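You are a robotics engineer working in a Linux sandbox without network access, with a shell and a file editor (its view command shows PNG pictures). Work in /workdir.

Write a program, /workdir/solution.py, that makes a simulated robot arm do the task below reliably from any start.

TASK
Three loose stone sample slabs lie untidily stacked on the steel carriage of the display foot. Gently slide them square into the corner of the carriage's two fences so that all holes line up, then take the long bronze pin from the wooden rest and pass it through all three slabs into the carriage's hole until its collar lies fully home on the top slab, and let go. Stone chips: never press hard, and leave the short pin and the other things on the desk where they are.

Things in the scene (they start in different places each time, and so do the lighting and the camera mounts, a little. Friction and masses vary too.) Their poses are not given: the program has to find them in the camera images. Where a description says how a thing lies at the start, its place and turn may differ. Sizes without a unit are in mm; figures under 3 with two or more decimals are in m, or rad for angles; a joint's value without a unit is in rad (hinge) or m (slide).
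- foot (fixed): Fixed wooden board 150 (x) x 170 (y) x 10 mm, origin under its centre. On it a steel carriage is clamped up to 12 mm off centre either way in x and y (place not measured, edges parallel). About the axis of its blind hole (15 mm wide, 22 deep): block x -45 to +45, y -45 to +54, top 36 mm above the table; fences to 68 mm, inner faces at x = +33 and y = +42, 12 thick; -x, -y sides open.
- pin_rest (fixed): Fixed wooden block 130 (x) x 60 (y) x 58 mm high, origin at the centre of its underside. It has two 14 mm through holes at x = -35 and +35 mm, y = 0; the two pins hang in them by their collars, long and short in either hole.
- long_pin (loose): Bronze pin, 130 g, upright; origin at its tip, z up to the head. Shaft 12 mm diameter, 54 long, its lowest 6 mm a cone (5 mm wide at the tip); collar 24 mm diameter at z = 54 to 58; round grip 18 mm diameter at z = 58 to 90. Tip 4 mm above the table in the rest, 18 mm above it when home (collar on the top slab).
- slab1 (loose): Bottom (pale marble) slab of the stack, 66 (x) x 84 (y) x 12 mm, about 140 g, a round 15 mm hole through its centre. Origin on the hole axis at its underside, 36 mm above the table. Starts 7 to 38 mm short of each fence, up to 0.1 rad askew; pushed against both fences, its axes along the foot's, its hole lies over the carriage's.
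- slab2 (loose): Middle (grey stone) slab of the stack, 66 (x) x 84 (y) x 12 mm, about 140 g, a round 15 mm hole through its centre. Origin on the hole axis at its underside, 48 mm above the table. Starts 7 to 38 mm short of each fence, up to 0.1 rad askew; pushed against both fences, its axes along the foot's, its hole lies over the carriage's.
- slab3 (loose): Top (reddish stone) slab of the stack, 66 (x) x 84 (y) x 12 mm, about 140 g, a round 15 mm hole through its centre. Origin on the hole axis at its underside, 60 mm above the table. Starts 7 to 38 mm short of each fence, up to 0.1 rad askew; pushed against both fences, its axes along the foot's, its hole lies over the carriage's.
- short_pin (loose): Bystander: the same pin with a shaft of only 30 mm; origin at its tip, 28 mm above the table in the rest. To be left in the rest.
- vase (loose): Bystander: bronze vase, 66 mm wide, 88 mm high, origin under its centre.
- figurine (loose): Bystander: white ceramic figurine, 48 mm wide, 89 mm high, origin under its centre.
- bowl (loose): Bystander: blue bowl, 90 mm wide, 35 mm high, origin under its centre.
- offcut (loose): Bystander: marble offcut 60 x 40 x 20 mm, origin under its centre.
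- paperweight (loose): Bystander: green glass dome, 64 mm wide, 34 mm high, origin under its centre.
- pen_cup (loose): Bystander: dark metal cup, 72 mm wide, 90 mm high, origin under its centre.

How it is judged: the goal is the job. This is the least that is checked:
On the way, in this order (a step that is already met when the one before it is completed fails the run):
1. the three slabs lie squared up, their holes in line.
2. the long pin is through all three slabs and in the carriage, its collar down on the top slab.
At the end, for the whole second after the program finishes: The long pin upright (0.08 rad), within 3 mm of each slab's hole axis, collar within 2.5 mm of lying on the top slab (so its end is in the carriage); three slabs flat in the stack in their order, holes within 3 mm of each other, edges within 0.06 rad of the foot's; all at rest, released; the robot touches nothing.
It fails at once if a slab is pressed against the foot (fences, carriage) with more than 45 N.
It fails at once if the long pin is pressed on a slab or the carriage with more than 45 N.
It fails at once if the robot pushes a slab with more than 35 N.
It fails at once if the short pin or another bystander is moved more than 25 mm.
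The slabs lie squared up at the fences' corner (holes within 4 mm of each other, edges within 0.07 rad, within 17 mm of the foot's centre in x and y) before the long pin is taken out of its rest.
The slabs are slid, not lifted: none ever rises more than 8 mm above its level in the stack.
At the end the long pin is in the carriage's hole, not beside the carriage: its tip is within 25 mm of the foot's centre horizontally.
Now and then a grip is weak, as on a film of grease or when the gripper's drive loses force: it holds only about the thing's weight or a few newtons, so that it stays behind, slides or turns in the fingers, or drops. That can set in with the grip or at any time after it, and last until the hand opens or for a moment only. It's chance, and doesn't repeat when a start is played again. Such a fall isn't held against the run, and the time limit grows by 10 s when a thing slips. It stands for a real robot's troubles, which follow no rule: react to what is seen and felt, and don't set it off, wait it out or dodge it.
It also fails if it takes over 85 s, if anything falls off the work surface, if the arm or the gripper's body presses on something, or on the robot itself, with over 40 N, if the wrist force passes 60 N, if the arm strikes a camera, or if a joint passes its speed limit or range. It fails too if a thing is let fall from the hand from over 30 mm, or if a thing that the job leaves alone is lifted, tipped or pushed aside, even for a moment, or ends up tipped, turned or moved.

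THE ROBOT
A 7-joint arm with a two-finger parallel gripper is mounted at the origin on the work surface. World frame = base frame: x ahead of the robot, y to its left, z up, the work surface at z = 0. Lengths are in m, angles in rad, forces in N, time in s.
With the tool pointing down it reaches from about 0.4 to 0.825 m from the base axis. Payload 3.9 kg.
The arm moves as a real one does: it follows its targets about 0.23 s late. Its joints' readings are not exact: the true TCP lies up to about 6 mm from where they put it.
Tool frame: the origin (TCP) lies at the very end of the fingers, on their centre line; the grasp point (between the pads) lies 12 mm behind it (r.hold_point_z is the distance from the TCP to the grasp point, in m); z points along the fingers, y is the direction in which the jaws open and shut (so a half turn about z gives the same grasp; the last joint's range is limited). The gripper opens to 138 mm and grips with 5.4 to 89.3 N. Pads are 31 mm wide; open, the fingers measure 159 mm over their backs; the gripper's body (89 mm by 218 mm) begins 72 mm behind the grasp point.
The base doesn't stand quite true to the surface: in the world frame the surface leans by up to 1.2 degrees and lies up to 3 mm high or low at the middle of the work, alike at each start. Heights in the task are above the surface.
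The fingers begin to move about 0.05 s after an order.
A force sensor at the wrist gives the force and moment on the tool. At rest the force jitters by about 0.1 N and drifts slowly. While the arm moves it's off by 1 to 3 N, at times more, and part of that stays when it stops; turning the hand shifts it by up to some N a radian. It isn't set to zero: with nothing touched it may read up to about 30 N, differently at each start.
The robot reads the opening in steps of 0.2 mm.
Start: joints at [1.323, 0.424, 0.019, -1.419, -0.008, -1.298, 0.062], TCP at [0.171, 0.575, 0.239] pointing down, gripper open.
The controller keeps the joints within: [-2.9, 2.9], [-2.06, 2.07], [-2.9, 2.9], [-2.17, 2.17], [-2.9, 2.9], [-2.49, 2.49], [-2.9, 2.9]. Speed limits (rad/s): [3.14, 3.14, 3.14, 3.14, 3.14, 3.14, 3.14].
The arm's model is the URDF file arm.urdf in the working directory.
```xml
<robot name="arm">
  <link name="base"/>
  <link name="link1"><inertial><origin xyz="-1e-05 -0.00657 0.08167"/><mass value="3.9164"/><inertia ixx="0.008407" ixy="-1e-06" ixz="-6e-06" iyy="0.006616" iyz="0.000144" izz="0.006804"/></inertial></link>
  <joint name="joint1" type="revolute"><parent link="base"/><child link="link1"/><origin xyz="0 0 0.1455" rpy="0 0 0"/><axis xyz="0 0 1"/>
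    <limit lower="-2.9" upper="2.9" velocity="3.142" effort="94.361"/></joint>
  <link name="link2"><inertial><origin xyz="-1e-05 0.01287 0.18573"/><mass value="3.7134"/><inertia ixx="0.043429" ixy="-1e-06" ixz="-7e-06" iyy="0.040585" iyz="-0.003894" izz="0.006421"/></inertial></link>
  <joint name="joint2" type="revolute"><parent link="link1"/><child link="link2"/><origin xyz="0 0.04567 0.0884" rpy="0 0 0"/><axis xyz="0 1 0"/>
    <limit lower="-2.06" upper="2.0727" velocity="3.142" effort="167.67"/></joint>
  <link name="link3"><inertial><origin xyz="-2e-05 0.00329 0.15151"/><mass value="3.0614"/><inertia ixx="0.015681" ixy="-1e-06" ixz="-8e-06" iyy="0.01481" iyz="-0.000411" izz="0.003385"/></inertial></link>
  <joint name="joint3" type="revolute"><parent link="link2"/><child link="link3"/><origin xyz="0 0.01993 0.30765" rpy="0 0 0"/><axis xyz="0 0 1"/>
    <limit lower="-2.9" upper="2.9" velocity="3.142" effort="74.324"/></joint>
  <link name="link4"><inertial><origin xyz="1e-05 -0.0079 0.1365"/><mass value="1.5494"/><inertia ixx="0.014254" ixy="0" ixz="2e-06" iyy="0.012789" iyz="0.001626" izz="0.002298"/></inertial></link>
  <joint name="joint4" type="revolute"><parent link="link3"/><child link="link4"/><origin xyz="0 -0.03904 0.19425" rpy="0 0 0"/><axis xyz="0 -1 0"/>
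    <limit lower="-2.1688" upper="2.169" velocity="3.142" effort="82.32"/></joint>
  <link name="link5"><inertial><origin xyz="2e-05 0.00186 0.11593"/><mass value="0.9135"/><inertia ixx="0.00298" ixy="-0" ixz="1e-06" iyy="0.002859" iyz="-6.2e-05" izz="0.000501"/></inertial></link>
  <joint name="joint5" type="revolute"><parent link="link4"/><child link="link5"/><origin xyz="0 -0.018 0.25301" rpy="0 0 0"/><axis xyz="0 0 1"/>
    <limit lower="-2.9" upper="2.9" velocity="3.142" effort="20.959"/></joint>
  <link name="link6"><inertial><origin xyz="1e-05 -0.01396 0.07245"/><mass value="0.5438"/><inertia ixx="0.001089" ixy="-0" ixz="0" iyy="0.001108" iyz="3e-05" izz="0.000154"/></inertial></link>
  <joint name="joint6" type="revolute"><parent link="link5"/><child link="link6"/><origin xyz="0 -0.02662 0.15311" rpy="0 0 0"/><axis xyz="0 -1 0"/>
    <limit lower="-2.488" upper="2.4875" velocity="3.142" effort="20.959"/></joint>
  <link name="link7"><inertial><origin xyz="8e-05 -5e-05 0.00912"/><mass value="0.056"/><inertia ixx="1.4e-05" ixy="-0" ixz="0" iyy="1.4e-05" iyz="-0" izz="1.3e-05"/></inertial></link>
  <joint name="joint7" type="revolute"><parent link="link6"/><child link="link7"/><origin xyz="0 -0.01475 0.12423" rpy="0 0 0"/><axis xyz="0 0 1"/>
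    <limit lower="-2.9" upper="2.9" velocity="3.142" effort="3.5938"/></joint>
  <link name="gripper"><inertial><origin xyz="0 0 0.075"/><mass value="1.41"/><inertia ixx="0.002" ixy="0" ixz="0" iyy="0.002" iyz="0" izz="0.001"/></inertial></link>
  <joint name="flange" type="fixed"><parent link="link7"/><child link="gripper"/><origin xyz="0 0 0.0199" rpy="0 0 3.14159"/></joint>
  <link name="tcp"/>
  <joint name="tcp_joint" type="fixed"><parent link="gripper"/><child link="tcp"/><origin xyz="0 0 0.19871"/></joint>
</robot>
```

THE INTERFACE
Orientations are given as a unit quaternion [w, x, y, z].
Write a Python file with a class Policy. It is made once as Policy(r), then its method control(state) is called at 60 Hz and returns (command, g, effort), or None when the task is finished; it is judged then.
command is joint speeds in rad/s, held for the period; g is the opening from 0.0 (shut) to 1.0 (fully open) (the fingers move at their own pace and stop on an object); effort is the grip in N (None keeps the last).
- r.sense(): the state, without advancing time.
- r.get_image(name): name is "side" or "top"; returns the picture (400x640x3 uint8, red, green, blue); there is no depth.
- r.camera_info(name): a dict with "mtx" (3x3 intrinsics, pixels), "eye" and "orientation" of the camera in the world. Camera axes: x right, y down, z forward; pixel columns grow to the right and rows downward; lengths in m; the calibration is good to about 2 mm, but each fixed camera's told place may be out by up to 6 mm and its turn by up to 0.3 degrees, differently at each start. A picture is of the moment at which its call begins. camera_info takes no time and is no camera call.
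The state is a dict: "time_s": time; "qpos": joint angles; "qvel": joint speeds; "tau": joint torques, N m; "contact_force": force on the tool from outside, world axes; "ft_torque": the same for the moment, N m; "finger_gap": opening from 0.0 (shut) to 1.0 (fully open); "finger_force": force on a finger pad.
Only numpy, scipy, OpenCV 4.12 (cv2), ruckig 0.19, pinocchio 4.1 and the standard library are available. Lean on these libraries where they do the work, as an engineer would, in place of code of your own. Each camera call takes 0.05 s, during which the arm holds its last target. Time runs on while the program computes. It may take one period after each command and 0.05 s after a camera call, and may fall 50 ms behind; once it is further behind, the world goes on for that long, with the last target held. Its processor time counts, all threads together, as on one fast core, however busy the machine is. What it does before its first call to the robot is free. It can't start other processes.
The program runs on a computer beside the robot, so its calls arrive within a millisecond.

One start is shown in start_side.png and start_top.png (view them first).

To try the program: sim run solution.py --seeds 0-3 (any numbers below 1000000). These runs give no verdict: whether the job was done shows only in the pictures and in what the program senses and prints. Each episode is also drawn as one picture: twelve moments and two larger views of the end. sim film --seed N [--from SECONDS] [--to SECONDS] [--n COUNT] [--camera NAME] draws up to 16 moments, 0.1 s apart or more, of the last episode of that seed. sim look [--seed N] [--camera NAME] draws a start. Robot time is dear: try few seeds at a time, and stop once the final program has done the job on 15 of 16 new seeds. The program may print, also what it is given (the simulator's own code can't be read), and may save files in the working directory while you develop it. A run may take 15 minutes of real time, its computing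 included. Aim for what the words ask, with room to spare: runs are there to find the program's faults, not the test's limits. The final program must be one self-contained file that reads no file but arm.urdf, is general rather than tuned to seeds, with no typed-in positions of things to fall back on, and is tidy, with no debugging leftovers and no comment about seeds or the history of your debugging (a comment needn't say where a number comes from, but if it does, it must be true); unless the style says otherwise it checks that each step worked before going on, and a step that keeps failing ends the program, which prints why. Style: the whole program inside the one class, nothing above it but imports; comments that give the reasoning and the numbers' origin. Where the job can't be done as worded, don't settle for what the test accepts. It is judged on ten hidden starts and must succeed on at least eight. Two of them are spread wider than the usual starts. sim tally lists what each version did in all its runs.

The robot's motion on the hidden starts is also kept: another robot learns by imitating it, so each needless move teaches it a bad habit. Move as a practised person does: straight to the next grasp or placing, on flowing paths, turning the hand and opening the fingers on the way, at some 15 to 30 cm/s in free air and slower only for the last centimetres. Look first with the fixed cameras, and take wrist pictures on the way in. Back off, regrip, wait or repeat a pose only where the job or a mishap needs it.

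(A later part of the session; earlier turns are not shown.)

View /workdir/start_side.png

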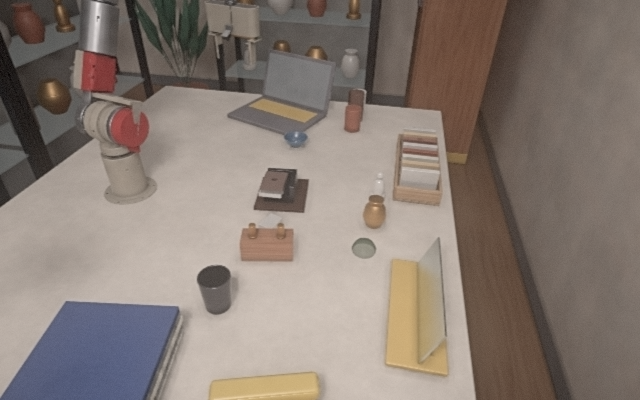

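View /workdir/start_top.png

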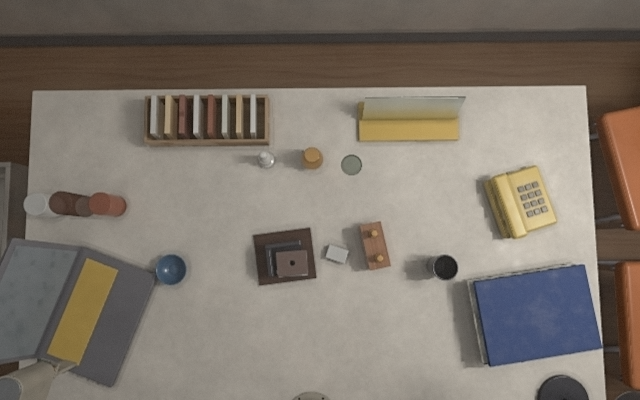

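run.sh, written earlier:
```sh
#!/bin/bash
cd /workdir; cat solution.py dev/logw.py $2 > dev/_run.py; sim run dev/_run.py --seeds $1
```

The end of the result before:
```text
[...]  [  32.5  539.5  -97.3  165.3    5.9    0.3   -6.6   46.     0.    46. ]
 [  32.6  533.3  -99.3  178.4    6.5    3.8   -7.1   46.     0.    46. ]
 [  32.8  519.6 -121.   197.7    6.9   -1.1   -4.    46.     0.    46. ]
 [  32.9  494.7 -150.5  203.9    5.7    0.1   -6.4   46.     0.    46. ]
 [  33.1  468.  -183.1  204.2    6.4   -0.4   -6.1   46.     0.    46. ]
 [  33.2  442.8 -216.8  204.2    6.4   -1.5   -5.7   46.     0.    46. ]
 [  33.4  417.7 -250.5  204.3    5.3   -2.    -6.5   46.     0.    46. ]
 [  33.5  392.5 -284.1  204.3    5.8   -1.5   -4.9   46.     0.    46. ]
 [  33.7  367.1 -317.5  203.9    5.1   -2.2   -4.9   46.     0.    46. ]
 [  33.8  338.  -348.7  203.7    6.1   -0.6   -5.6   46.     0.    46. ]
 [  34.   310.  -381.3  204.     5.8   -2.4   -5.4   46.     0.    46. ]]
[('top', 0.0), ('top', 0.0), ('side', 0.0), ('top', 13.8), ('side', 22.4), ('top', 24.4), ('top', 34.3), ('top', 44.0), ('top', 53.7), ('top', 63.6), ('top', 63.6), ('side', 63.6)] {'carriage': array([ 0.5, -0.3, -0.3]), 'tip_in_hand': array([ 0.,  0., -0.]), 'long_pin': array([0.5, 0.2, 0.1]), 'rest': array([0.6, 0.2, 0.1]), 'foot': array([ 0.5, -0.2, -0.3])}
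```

```bash
cd /workdir; cat > dev/lt.py <<'E'
import sys,glob,pickle,numpy as np,cv2
sys.path.insert(0,'.')
from solution import Policy
np.set_printoptions(precision=2,suppress=True,linewidth=200)
for f in sorted(glob.glob('runs/s_22*.pkl')):
    L,P=pickle.load(open(f,'rb'))
    if len(P[0])<6: continue
    tops=[p for p in P if p[0]=='top' and p[4]>19 and p[3][0][2]>.19]
    if not tops: continue
    c,im,cams,_,t,a=tops[0]
    s=Policy(None);s.cameras=cams
    for k,v in a.items(): setattr(s,k,v)
    s.bronze_at_start={'top':s.bronzeness((P[0][1].astype('f')+P[1][1])/2)}
    im=im.astype('f')
    try:
        cells=[s.plan_view("top", b, (*s.long_pin[:2], 0), 0.08, 6, 0.001).mean() for b in (s.bronzeness(im), s.bronze_at_start["top"])]
        g=s.bronze_gain('top',im);b=s.find_blob(g,.012,.016);b2=s.find_blob(g,.09,.006)
        o=s.find_lying_pin(im)
        amp=None
        if o:
            al=np.array([np.cos(o[1]),np.sin(o[1]),0]);pts=(o[0]-np.linspace(.01,.085,30)[:,None]*al)[None]
            amp=np.median(s.sample('top',g,pts)),np.median(s.sample('top',s.bronzeness(im),pts))
        print(f,'rest',np.array(cells),'blob %.3f %.3f'%(b[1],b2[1]),b[0],amp and np.array(amp))
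    except Exception as e: print(f,e)
E
python3 dev/lt.py
```

```text
runs/s_220394_2339.pkl 'Policy' object has no attribute 'foot'
runs/s_220399_2341.pkl 'Policy' object has no attribute 'foot'
runs/s_221117_7524.pkl rest [0.24 0.39] blob 0.109 0.224 [ 0.53 -0.08  0.01] [0.21 0.23]
runs/s_221236_7525.pkl rest [0.2  0.33] blob 0.120 0.242 [0.64 0.03 0.01] [0.27 0.33]
runs/s_221368_9963.pkl rest [0.2  0.31] blob 0.121 0.212 [0.57 0.03 0.01] None
runs/s_221434_9961.pkl rest [0.2  0.33] blob 0.117 0.237 [0.64 0.03 0.01] [0.26 0.31]
runs/s_221452_9962.pkl rest [0.19 0.23] blob 0.066 0.212 [ 0.57 -0.05  0.01] [0.14 0.19]
runs/s_221481_9960.pkl rest [0.2  0.33] blob 0.122 0.306 [0.44 0.01 0.01] [0.2  0.23]
runs/s_221681_13517.pkl rest [0.21 0.33] blob 0.121 0.313 [0.44 0.01 0.01] [0.2  0.23]
runs/s_221745_14328.pkl rest [0.18 0.31] blob 0.100 0.202 [0.49 0.08 0.01] None
runs/s_221830_14332.pkl rest [0.18 0.31] blob 0.109 0.226 [ 0.48 -0.12  0.01] [0.23 0.29]
runs/s_221851_14330.pkl rest [0.19 0.23] blob 0.073 0.211 [ 0.56 -0.06  0.01] [0.15 0.18]
runs/s_222004_17036.pkl rest [0.17 0.31] blob 0.110 0.214 [0.49 0.08 0.01] None
runs/s_222036_17034.pkl rest [0.19 0.31] blob 0.118 0.209 [0.57 0.03 0.01] None
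runs/s_222068_17035.pkl rest [0.19 0.23] blob 0.082 0.210 [ 0.57 -0.06  0.01] [0.14 0.19]
runs/s_223000_30859.pkl rest [0.3 0.3] blob 0.031 0.050 [ 0.63 -0.19  0.01] [0.06 0.05]
runs/s_223104_31933.pkl rest [0.33 0.33] blob 0.108 0.196 [ 0.46 -0.06  0.01] [0.2  0.26]
runs/s_223112_31934.pkl rest [0.29 0.34] blob 0.133 0.258 [ 0.54 -0.14  0.01] [0.25 0.28]
```

```bash
cd /workdir; python3 - <<'E'
s=open('solution.py').read()
def rep(a,b):
    global s
    assert s.count(a)==1,a
    s=s.replace(a,b)
rep('''            lying = self.find_lying_pin(image)
            if lying is not None:
                return self.pin_from_desk(*lying)
            if self.pin_in_rest(image):
                return self.return_to(self.long_pin, self.bearing(self.outward), self.pin_from_rest())
            height = self.standing_height()
            if height is None:
                return self.pin_from_leaning(self.find_leaning_head(image))
''','''            gain = self.bronze_gain("top", image)
            head, strength = self.find_blob(gain, self.PIN_LENGTH, 0.006)
            # A fallen pin shows as new bronze of about 0.2 or more, the shifted slabs as about 0.05.
            if strength < 0.12:
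                if not self.pin_in_rest(image):
                    raise self.Failed("the fallen pin is nowhere to be seen")
                return self.return_to(self.long_pin, self.bearing(self.outward), self.pin_from_rest())
            lying = self.find_lying_pin(gain)
            if lying is not None:
                return self.pin_from_desk(*lying)
            height = self.standing_height()
            if height is None:
                # Neither lying nor in a hole: it stands on its tip, on the desk or on the board.
                top = self.PIN_LENGTH + min(self.ground(head), self.BOARD_TOP)
                return self.pin_from_leaning(self.find_blob(gain, top, 0.006)[0])
''')
a=s.index('    def find_leaning_head');b=s.index('    def find_blob');s=s[:a]+s[b:]
rep('''    def find_lying_pin(self, image):''','''    def find_lying_pin(self, gain):''')
rep('''None if there's none."""
        gain = self.bronze_gain("top", image)
''','''None if there's none."""
''')
rep('''        for self.tip_in_hand, opening in grips:
            place = tip - turn @ self.tip_in_hand
            if self.ground(place) < tip[2] - self.COLLAR_RADIUS - 0.005 and tip[2] < self.REST_TOP:
                place[2] = 0.003   # this end hangs over the board's edge and may reach down to the desk
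''','''        ends = np.array([tip, tip - self.PIN_LENGTH * turn[:, 0]])
        at_board = tip[2] < self.REST_TOP and self.inside(ends, self.foot, self.BOARD_HALF + 0.005).any()
        for self.tip_in_hand, opening in grips:
            place = tip - turn @ self.tip_in_hand
            if at_board and self.ground(place) == 0:
                place[2] = 0.002   # with its other end up on the board, this end may reach down to the desk
''')
open('solution.py','w').write(s)
E
dev/run.sh 110 dev/stay.py; dev/run.sh 112-114 dev/drop.py
```

```text
seed 110: ran (40.55 s, 0.05 s of it while the program computed)
  peaks (forces smoothed over 0.04 s; joint_speed as a share of its limit): {'wrist_N': 16.17, 'joint_speed': 0.58}
  printed:
    t 6.8 shift [9. 3.] F 14.4 z 41.9 car 0.607 -0.211 0.32 el 0.0
    t 10.8 shift [ 0.2 -0.5] F 14.0 z 43.3 car 0.616 -0.208 0.32 el 0.0
    square [-1.  -0.5] -0.001 fit 0.95
    t 16.3 nudge False err -0.2 max travel 1.4 mingap 41
    t 20.3 nudge True err -0.1 max travel 3.3 mingap 28
    The pin has slipped from the fingers.
    t 35.3 held 0.90 [-1.  -0.3  3. ] tilt 0.00
    t 38.2 feed True True entry [-0.2  0.1 73.2] seat [-0.3  0.1 15.6] Fmax [0.8 1.  7.6]
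    t 39.1 standing 2 0.93 [  0.   0. -18.]
    The pin is home.
    log runs/s_223243_2357.pkl room 0.24
seed 110 drawn, picture: /workdir/pics/film_88_110.png
1 run
seed 112: ran (47.75 s, 0.1 s of it while the program computed)
  peaks (forces smoothed over 0.04 s; joint_speed as a share of its limit): {'wrist_N': 16.21, 'joint_speed': 0.58}
  printed:
    t 6.1 shift [ 1.9 -0.7] F 14.3 z 41.9 car 0.538 -0.250 -0.34 el 0.0
    t 9.6 shift [-1.4 -4. ] F 14.1 z 42.3 car 0.540 -0.251 -0.34 el 0.0
    square [ 1.3 -0.5] 0.001 fit 0.97
    t 16.1 nudge True err -3.2 max travel 3.3 mingap 30
    The pin has slipped from the fingers.
    t 22.4 standing None 0.46 [26.8  8.2  7. ]
    t 24.4 lying (array([546.1, -79. ,  12. ]), np.float64(1.48)) 0.89 [0.7 8.  0. ]
    t 41.0 held 0.92 [-3.5 -1.1  8.2] tilt 0.00
    t 45.5 feed True True entry [-0.4 -0.1 73.8] seat [-2.2 -0.5 20.7] Fmax [1.7 1.  7.4]
    t 46.3 standing 1 0.95 [  0.   0. -19.]
    The pin is home.
    log runs/s_223338_3165.pkl room 0.16
seed 113: ran (51.08 s, 0.18 s of it while the program computed)
  peaks (forces smoothed over 0.04 s; joint_speed as a share of its limit): {'wrist_N': 16.3, 'joint_speed': 0.58}
  printed:
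    t 5.8 shift [-4.2  1.3] F 14.2 z 41.3 car 0.639 -0.250 -0.31 el -0.2
    t 9.8 shift [-0.6 -1.8] F 14.2 z 44.0 car 0.635 -0.249 -0.31 el -0.2
    square [ 0.8 -0.8] 0.002 fit 0.83
    t 15.6 nudge False err -2.9 max travel 1.5 mingap 34
    t 19.2 nudge True err -1.0 max travel 3.3 mingap 25
    The pin has slipped from the fingers.
    t 25.1 standing None 0.76 [12.8  2.4 18. ]
    t 27.4 lying (array([614.5, -71. ,  12. ]), np.float64(1.97)) 0.97 [-2.7  6.5  0. ]
    t 44.1 held 0.90 [-3.2 -2.3  2.2] tilt 0.00
    t 48.8 feed True True entry [-0.6  0.3 73.9] seat [-1.6  0.2 16.1] Fmax [1.6 1.4 7. ]
    t 49.6 standing 2 0.93 [  1.    0.2 -18. ]
    The pin is home.
    log runs/s_223350_3167.pkl room 0.10
seed 114: ran (24.82 s, 0.14 s of it while the program computed)
  peaks (forces smoothed over 0.04 s; joint_speed as a share of its limit): {'wrist_N': 16.12, 'joint_speed': 0.6}
  printed:
    t 5.1 shift [5.3 0.8] F 14.3 z 41.5 car 0.556 0.070 0.14 el 0.0
    t 9.5 shift [-1.5 10.8] F 15.1 z 42.1 car 0.561 0.070 0.14 el 0.0
    square [2.5 3.1] 0.002 fit 0.91
    t 14.1 nudge False err 0.4 max travel 1.5 mingap 42
    t 17.7 nudge True err -0.8 max travel 3.4 mingap 26
    The pin has slipped from the fingers.
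    t 23.4 standing -8 0.65 [ -2.9  -0.6 -28. ]
    The pin is home.
    log runs/s_223293_3166.pkl room 0.15
seed 112 drawn, picture: /workdir/pics/film_91_112.png
seed 113 drawn, picture: /workdir/pics/film_91_113.png
seed 114 drawn, picture: /workdir/pics/film_91_114.png
3 run
```

View /workdir/pics/film_91_114.png

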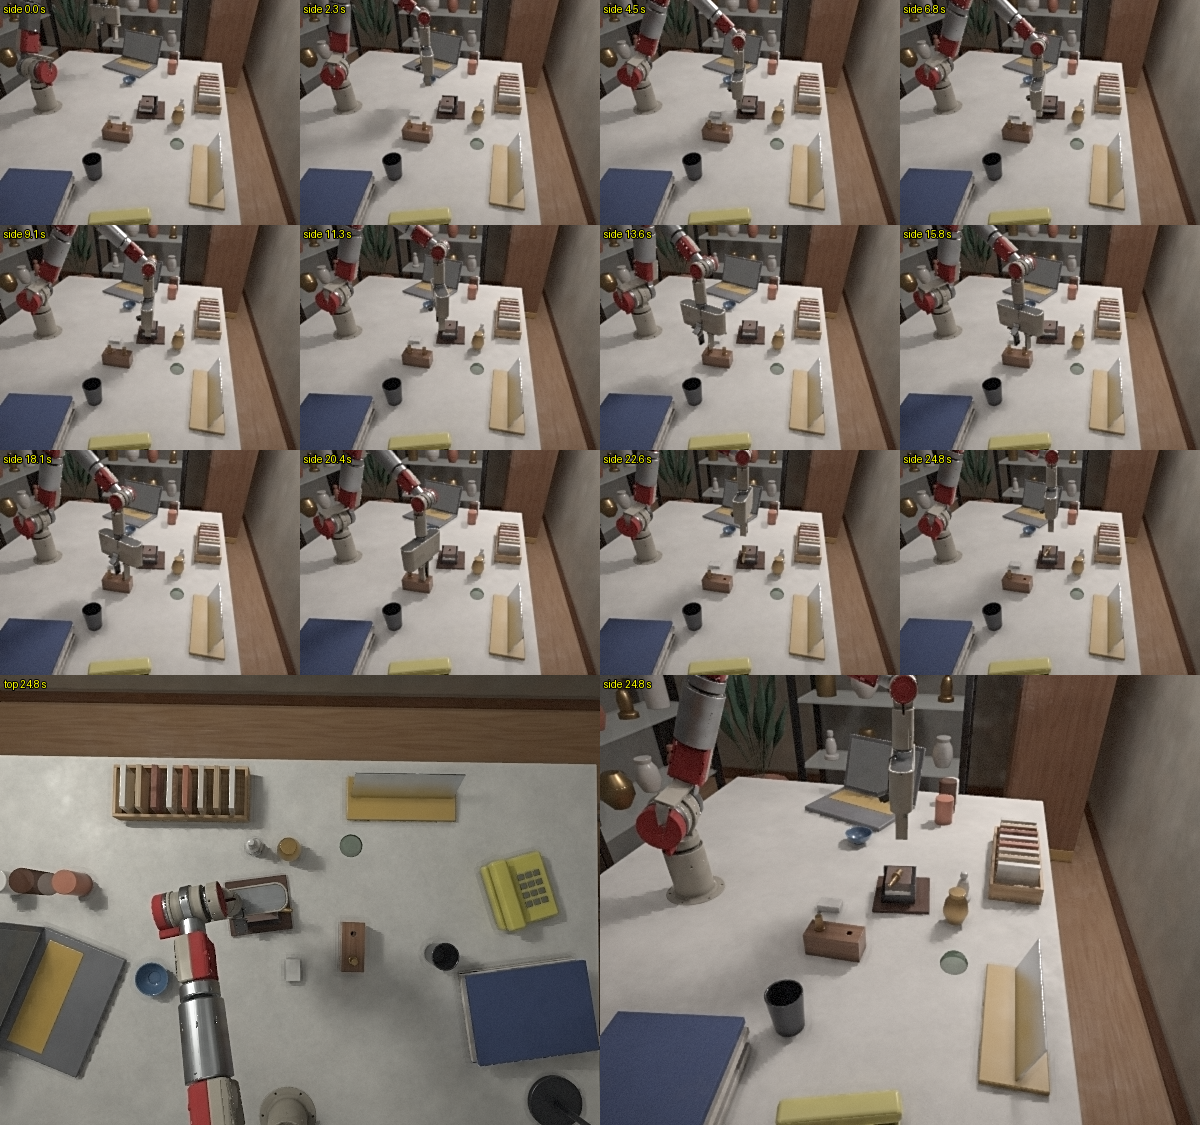

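```bash
cd /workdir; python3 - <<'E'
s=open('solution.py').read()
def rep(a,b):
    global s
    assert s.count(a)==1,a
    s=s.replace(a,b)
rep('''        return shift[2] + 0.02 if score > 0.6 and np.linalg.norm(shift[:2]) < 0.012 else None
''','''        height = shift[2] + 0.02
        # A standing pin scores about 0.9; one that lies on or beside the stack has scored up to 0.76.
        return height if score > 0.8 and np.linalg.norm(shift[:2]) < 0.008 and height > -0.005 else None
''')
open('solution.py','w').write(s)
E
cat > dev/st.py <<'E'
import sys,glob,pickle,numpy as np
sys.path.insert(0,'.')
from solution import Policy
np.set_printoptions(precision=1,suppress=True)
class P2(Policy):
    def match_pin(s,*a): s.o=super().match_pin(*a);return s.o
for f in sorted(glob.glob('runs/s_22[2-9]*.pkl')):
    L,P=pickle.load(open(f,'rb'));c,im,cams,_,t,a=P[-1]
    s=P2(None);s.cameras=cams;s.carriage=a['carriage'];s.bronze_at_start={'side':s.bronzeness(P[2][1].astype('f'))};s.picture=lambda n:im.astype('f')
    h=s.standing_height();print(f,h,'%.2f'%s.o[0],s.o[1]*1e3)
E
python3 dev/st.py; dev/run.sh 114 dev/drop.py
```

```text
runs/s_222004_17036.pkl 0.0 0.95 [ -2.   -0.4 -20. ]
runs/s_222036_17034.pkl -0.002999999999999999 0.89 [  2.9   0.6 -23. ]
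runs/s_222068_17035.pkl 0.0 0.95 [  0.   0. -20.]
runs/s_222192_19695.pkl -0.0019999999999999983 0.94 [ -1.   -0.1 -22. ]
runs/s_222199_19692.pkl -0.002999999999999999 0.90 [  0.   0. -23.]
runs/s_222201_19693.pkl -0.0019999999999999983 0.92 [  2.    0.3 -22. ]
runs/s_222206_19694.pkl 0.0010000000000000009 0.93 [ -2.   -0.4 -19. ]
runs/s_222270_20806.pkl 0.0 0.90 [  2.9   0.5 -20. ]
runs/s_222282_21358.pkl -0.0019999999999999983 0.94 [ -1.   -0.2 -22. ]
runs/s_222283_21361.pkl -0.0019999999999999983 0.93 [  2.    0.2 -22. ]
runs/s_222290_21785.pkl 0.0 0.88 [ -0.9  -0.3 -20. ]
runs/s_222718_29282.pkl 0.0010000000000000009 0.91 [ -2.9  -0.9 -19. ]
runs/s_222811_30054.pkl 0.0 0.93 [  1.9   0.5 -20. ]
runs/s_223000_30859.pkl None 0.65 [ 27.5   5.1 -19. ]
runs/s_223104_31933.pkl 0.0010000000000000009 0.96 [  0.9   0.3 -19. ]
runs/s_223112_31934.pkl None 0.31 [1.9 0.6 9. ]
runs/s_223243_2357.pkl 0.0019999999999999983 0.93 [  0.   0. -18.]
runs/s_223293_3166.pkl None 0.65 [ -2.   -0.4 -28. ]
runs/s_223338_3165.pkl 0.0010000000000000009 0.95 [  0.   0. -19.]
runs/s_223350_3167.pkl 0.0019999999999999983 0.93 [  1.    0.2 -18. ]
seed 114: ran (45.39 s, 0.19 s of it while the program computed)
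  peaks (forces smoothed over 0.04 s; joint_speed as a share of its limit): {'wrist_N': 16.12, 'joint_speed': 0.76}
  printed:
    t 5.1 shift [5.3 0.8] F 14.3 z 41.5 car 0.556 0.070 0.14 el 0.0
    t 9.5 shift [-1.5 10.8] F 15.1 z 42.1 car 0.561 0.070 0.14 el 0.0
    square [2.5 3.1] 0.002 fit 0.91
    t 14.1 nudge False err 0.4 max travel 1.5 mingap 42
    t 17.7 nudge True err -0.8 max travel 3.4 mingap 26
    The pin has slipped from the fingers.
    t 23.4 standing None 0.65 [ -2.9  -0.6 -28. ]
    t 25.2 lying (array([553.3,   0. ,  84. ]), np.float64(-1.67)) 0.86 [-1.5 -4.9  0. ]
    t 38.7 held 0.94 [-4.7 -1.7 -5. ] tilt 0.00
    t 43.1 feed True True entry [ 0.3 -0.  74. ] seat [-1.1  1.2 16. ] Fmax [3.4 1.2 8. ]
    t 43.9 standing -2 0.96 [ -1.   -0.2 -22. ]
    The pin is home.
    log runs/s_223452_6300.pkl room 0.14
seed 114 drawn, picture: /workdir/pics/film_92_114.png
1 run
```

```bash
cd /workdir; sed -i 's/# A standing pin scores about 0.9; one that lies on or beside the stack has scored up to 0.76./# A standing pin scores about 0.9, one that lies on or beside the stack under 0.8./' solution.py
awk 'length>120{print FNR}' solution.py; for n in $(grep -o "def [a-z_]*" solution.py | cut -c5-) $(grep -oE "^    [A-Z_, ]+ =" solution.py | tr -d ',='); do c=$(grep -cw "$n" solution.py); [ $c -lt 2 ] && echo unused $n; done
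sim run solution.py --seeds 200-207
```

```text
unused __init__
seed 200: ran (28.32 s, 0.07 s of it while the program computed)
  peaks (forces smoothed over 0.04 s; joint_speed as a share of its limit): {'wrist_N': 15.96, 'joint_speed': 0.58}
  printed:
    The pin is home.
seed 201: ran (29.09 s, 0.19 s of it while the program computed)
  peaks (forces smoothed over 0.04 s; joint_speed as a share of its limit): {'wrist_N': 16.16, 'joint_speed': 0.58}
  printed:
    The pin is home.
seed 202: ran (33.8 s, 0.17 s of it while the program computed)
  peaks (forces smoothed over 0.04 s; joint_speed as a share of its limit): {'wrist_N': 16.22, 'joint_speed': 0.58}
  printed:
    The pin is home.
seed 203: ran (25.02 s, 0.11 s of it while the program computed)
  peaks (forces smoothed over 0.04 s; joint_speed as a share of its limit): {'wrist_N': 19.95, 'joint_speed': 0.69}
  printed:
    The pin is home.
seed 204: ran (27.94 s, 0.21 s of it while the program computed)
  peaks (forces smoothed over 0.04 s; joint_speed as a share of its limit): {'wrist_N': 16.34, 'joint_speed': 0.58}
  printed:
    The pin is home.
seed 205: ran (30.51 s, 0.09 s of it while the program computed)
  peaks (forces smoothed over 0.04 s; joint_speed as a share of its limit): {'wrist_N': 16.04, 'joint_speed': 0.58}
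  printed:
    The pin is home.
seed 206: ran (28.45 s, 0.08 s of it while the program computed)
  peaks (forces smoothed over 0.04 s; joint_speed as a share of its limit): {'wrist_N': 15.89, 'joint_speed': 0.58}
  printed:
    The pin is home.
seed 207: ran (29.58 s, 0.1 s of it while the program computed)
  peaks (forces smoothed over 0.04 s; joint_speed as a share of its limit): {'wrist_N': 16.93, 'joint_speed': 0.58}
  printed:
    The pin is home.
seed 200 drawn, picture: /workdir/pics/film_100_200.png
seed 201 drawn, picture: /workdir/pics/film_100_201.png
seed 202 drawn, picture: /workdir/pics/film_100_202.png
seed 203 drawn, picture: /workdir/pics/film_100_203.png
seed 204 drawn, picture: /workdir/pics/film_100_204.png
seed 205 drawn, picture: /workdir/pics/film_100_205.png
seed 206 drawn, picture: /workdir/pics/film_100_206.png
seed 207 drawn, picture: /workdir/pics/film_100_207.png
8 run
```

```bash
cd /workdir; sim run solution.py --seeds 208-215; sim tally | tail -9; python3 - <<'E'
import cv2,numpy as np,glob
ims=[cv2.imread(glob.glob(f'pics/film_*_{s}.png')[0])[675+110:675+360,600+150:600+450] for s in range(200,216)]
ims=[cv2.resize(i,None,fx=1.6,fy=1.6,interpolation=cv2.INTER_CUBIC) for i in ims]
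cv2.imwrite('y.png',np.vstack([np.hstack(ims[i:i+4]) for i in range(0,16,4)]))
E
```

View /workdir/y.png

```text
seed 208: ran (30.56 s, 0.12 s of it while the program computed)
  peaks (forces smoothed over 0.04 s; joint_speed as a share of its limit): {'wrist_N': 20.3, 'joint_speed': 0.58}
  printed:
    The pin is home.
seed 209: ran (27.91 s, 0.12 s of it while the program computed)
  peaks (forces smoothed over 0.04 s; joint_speed as a share of its limit): {'wrist_N': 16.1, 'joint_speed': 0.58}
  printed:
    The pin is home.
seed 210: ran (28.81 s, 0.07 s of it while the program computed)
  peaks (forces smoothed over 0.04 s; joint_speed as a share of its limit): {'wrist_N': 17.68, 'joint_speed': 0.58}
  printed:
    The pin is home.
seed 211: ran (30.97 s, 0.12 s of it while the program computed)
  peaks (forces smoothed over 0.04 s; joint_speed as a share of its limit): {'wrist_N': 15.68, 'joint_speed': 0.58}
  printed:
    The pin is home.
seed 212: ran (29.75 s, 0.1 s of it while the program computed)
  peaks (forces smoothed over 0.04 s; joint_speed as a share of its limit): {'wrist_N': 16.11, 'joint_speed': 0.58}
  printed:
    The pin is home.
seed 213: ran (25.91 s, 0.11 s of it while the program computed)
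  peaks (forces smoothed over 0.04 s; joint_speed as a share of its limit): {'wrist_N': 23.38, 'joint_speed': 0.58}
  printed:
    The pin is home.
seed 214: ran (29.51 s, 0.11 s of it while the program computed)
  peaks (forces smoothed over 0.04 s; joint_speed as a share of its limit): {'wrist_N': 15.85, 'joint_speed': 0.58}
  printed:
    The pin is home.
seed 215: ran (30.01 s, 0.11 s of it while the program computed)
  peaks (forces smoothed over 0.04 s; joint_speed as a share of its limit): {'wrist_N': 15.66, 'joint_speed': 0.58}
  printed:
    The pin is home.
seed 208 drawn, picture: /workdir/pics/film_108_208.png
seed 209 drawn, picture: /workdir/pics/film_108_209.png
seed 210 drawn, picture: /workdir/pics/film_108_210.png
seed 211 drawn, picture: /workdir/pics/film_108_211.png
seed 212 drawn, picture: /workdir/pics/film_108_212.png
seed 213 drawn, picture: /workdir/pics/film_108_213.png
seed 214 drawn, picture: /workdir/pics/film_108_214.png
seed 215 drawn, picture: /workdir/pics/film_108_215.png
8 run
version 22, dev/_run.py: 1 runs, on seeds 109; peak wrist force 16 N, highest fall 0 mm, largest shift of a thing to be left alone 0 mm
version 23, dev/_run.py: 1 runs, on seeds 108; peak wrist force 17 N, highest fall 0 mm, largest shift of a thing to be left alone 0 mm
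version 24, dev/_run.py: 1 runs, on seeds 109; peak wrist force 21 N, highest fall 0 mm, largest shift of a thing to be left alone 0 mm
version 25, dev/_run.py: 1 runs, on seeds 110; peak wrist force 16 N, highest fall 23 mm, largest shift of a thing to be left alone 0 mm
version 26, dev/_run.py: 2 runs, on seeds 111-112; peak wrist force 22 N, highest fall 108 mm, largest shift of a thing to be left alone 0 mm
version 27, dev/_run.py: 1 runs, on seeds 110; peak wrist force 16 N, highest fall 24 mm, largest shift of a thing to be left alone 0 mm
version 28, dev/_run.py: 3 runs, on seeds 112-114; peak wrist force 16 N, highest fall 108 mm, largest shift of a thing to be left alone 0 mm
version 29, dev/_run.py: 1 runs, on seeds 114; peak wrist force 16 N, highest fall 96 mm, largest shift of a thing to be left alone 0 mm
version 30, solution.py as it stands: 16 runs, on seeds 200-215; peak wrist force 23 N, highest fall 0 mm, largest shift of a thing to be left alone 0 mm
```

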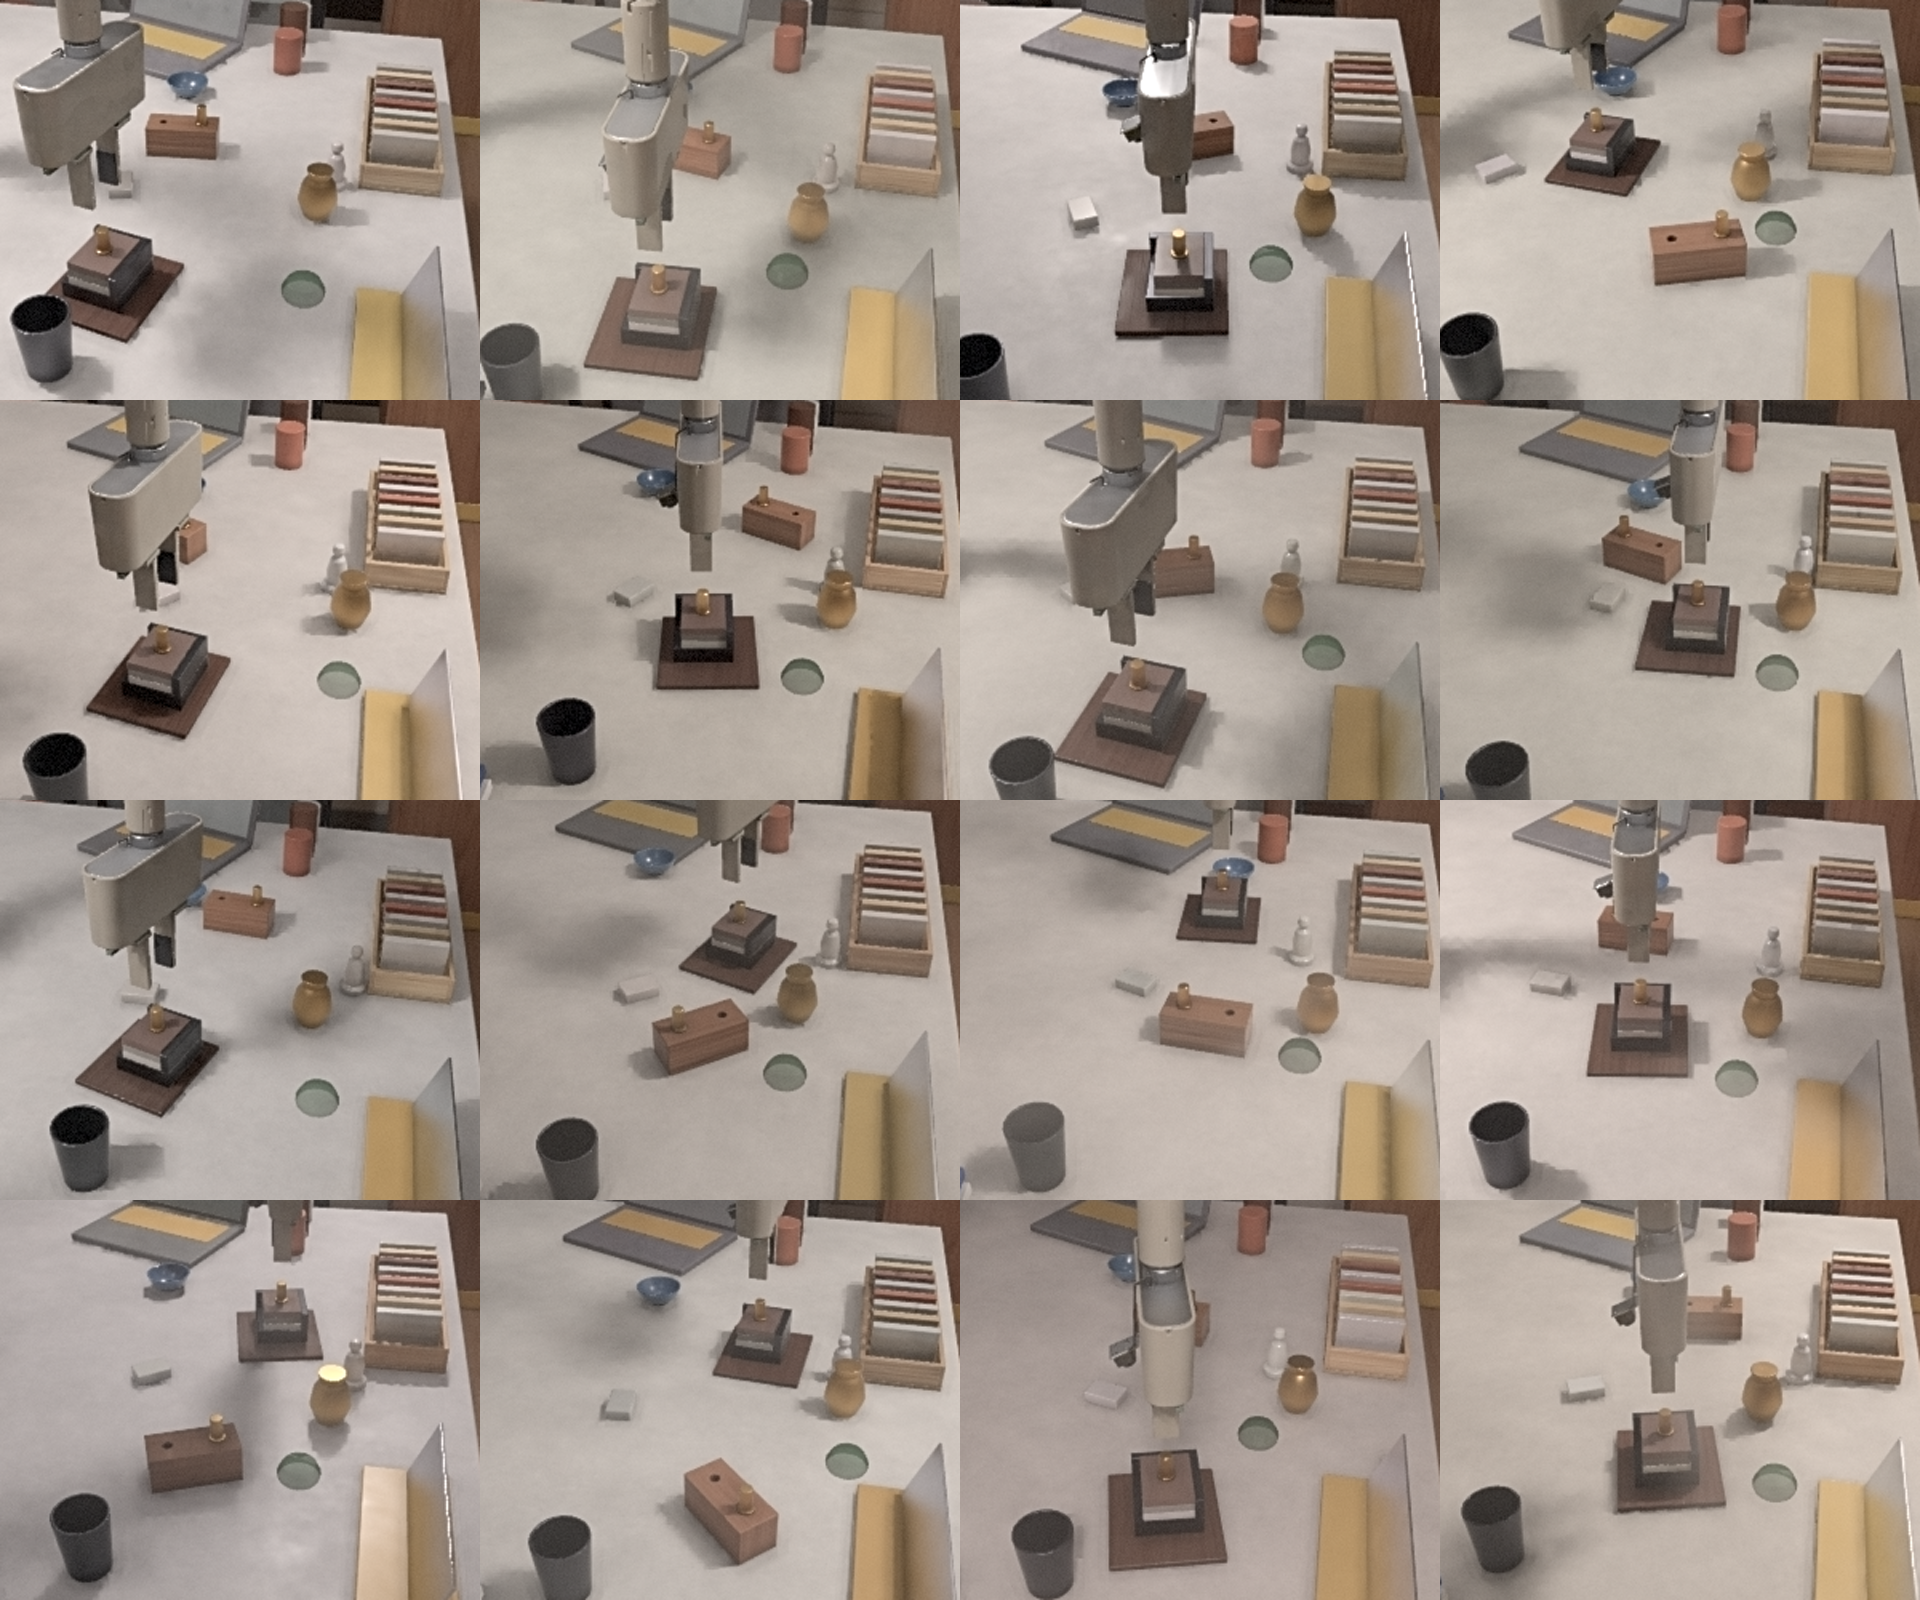

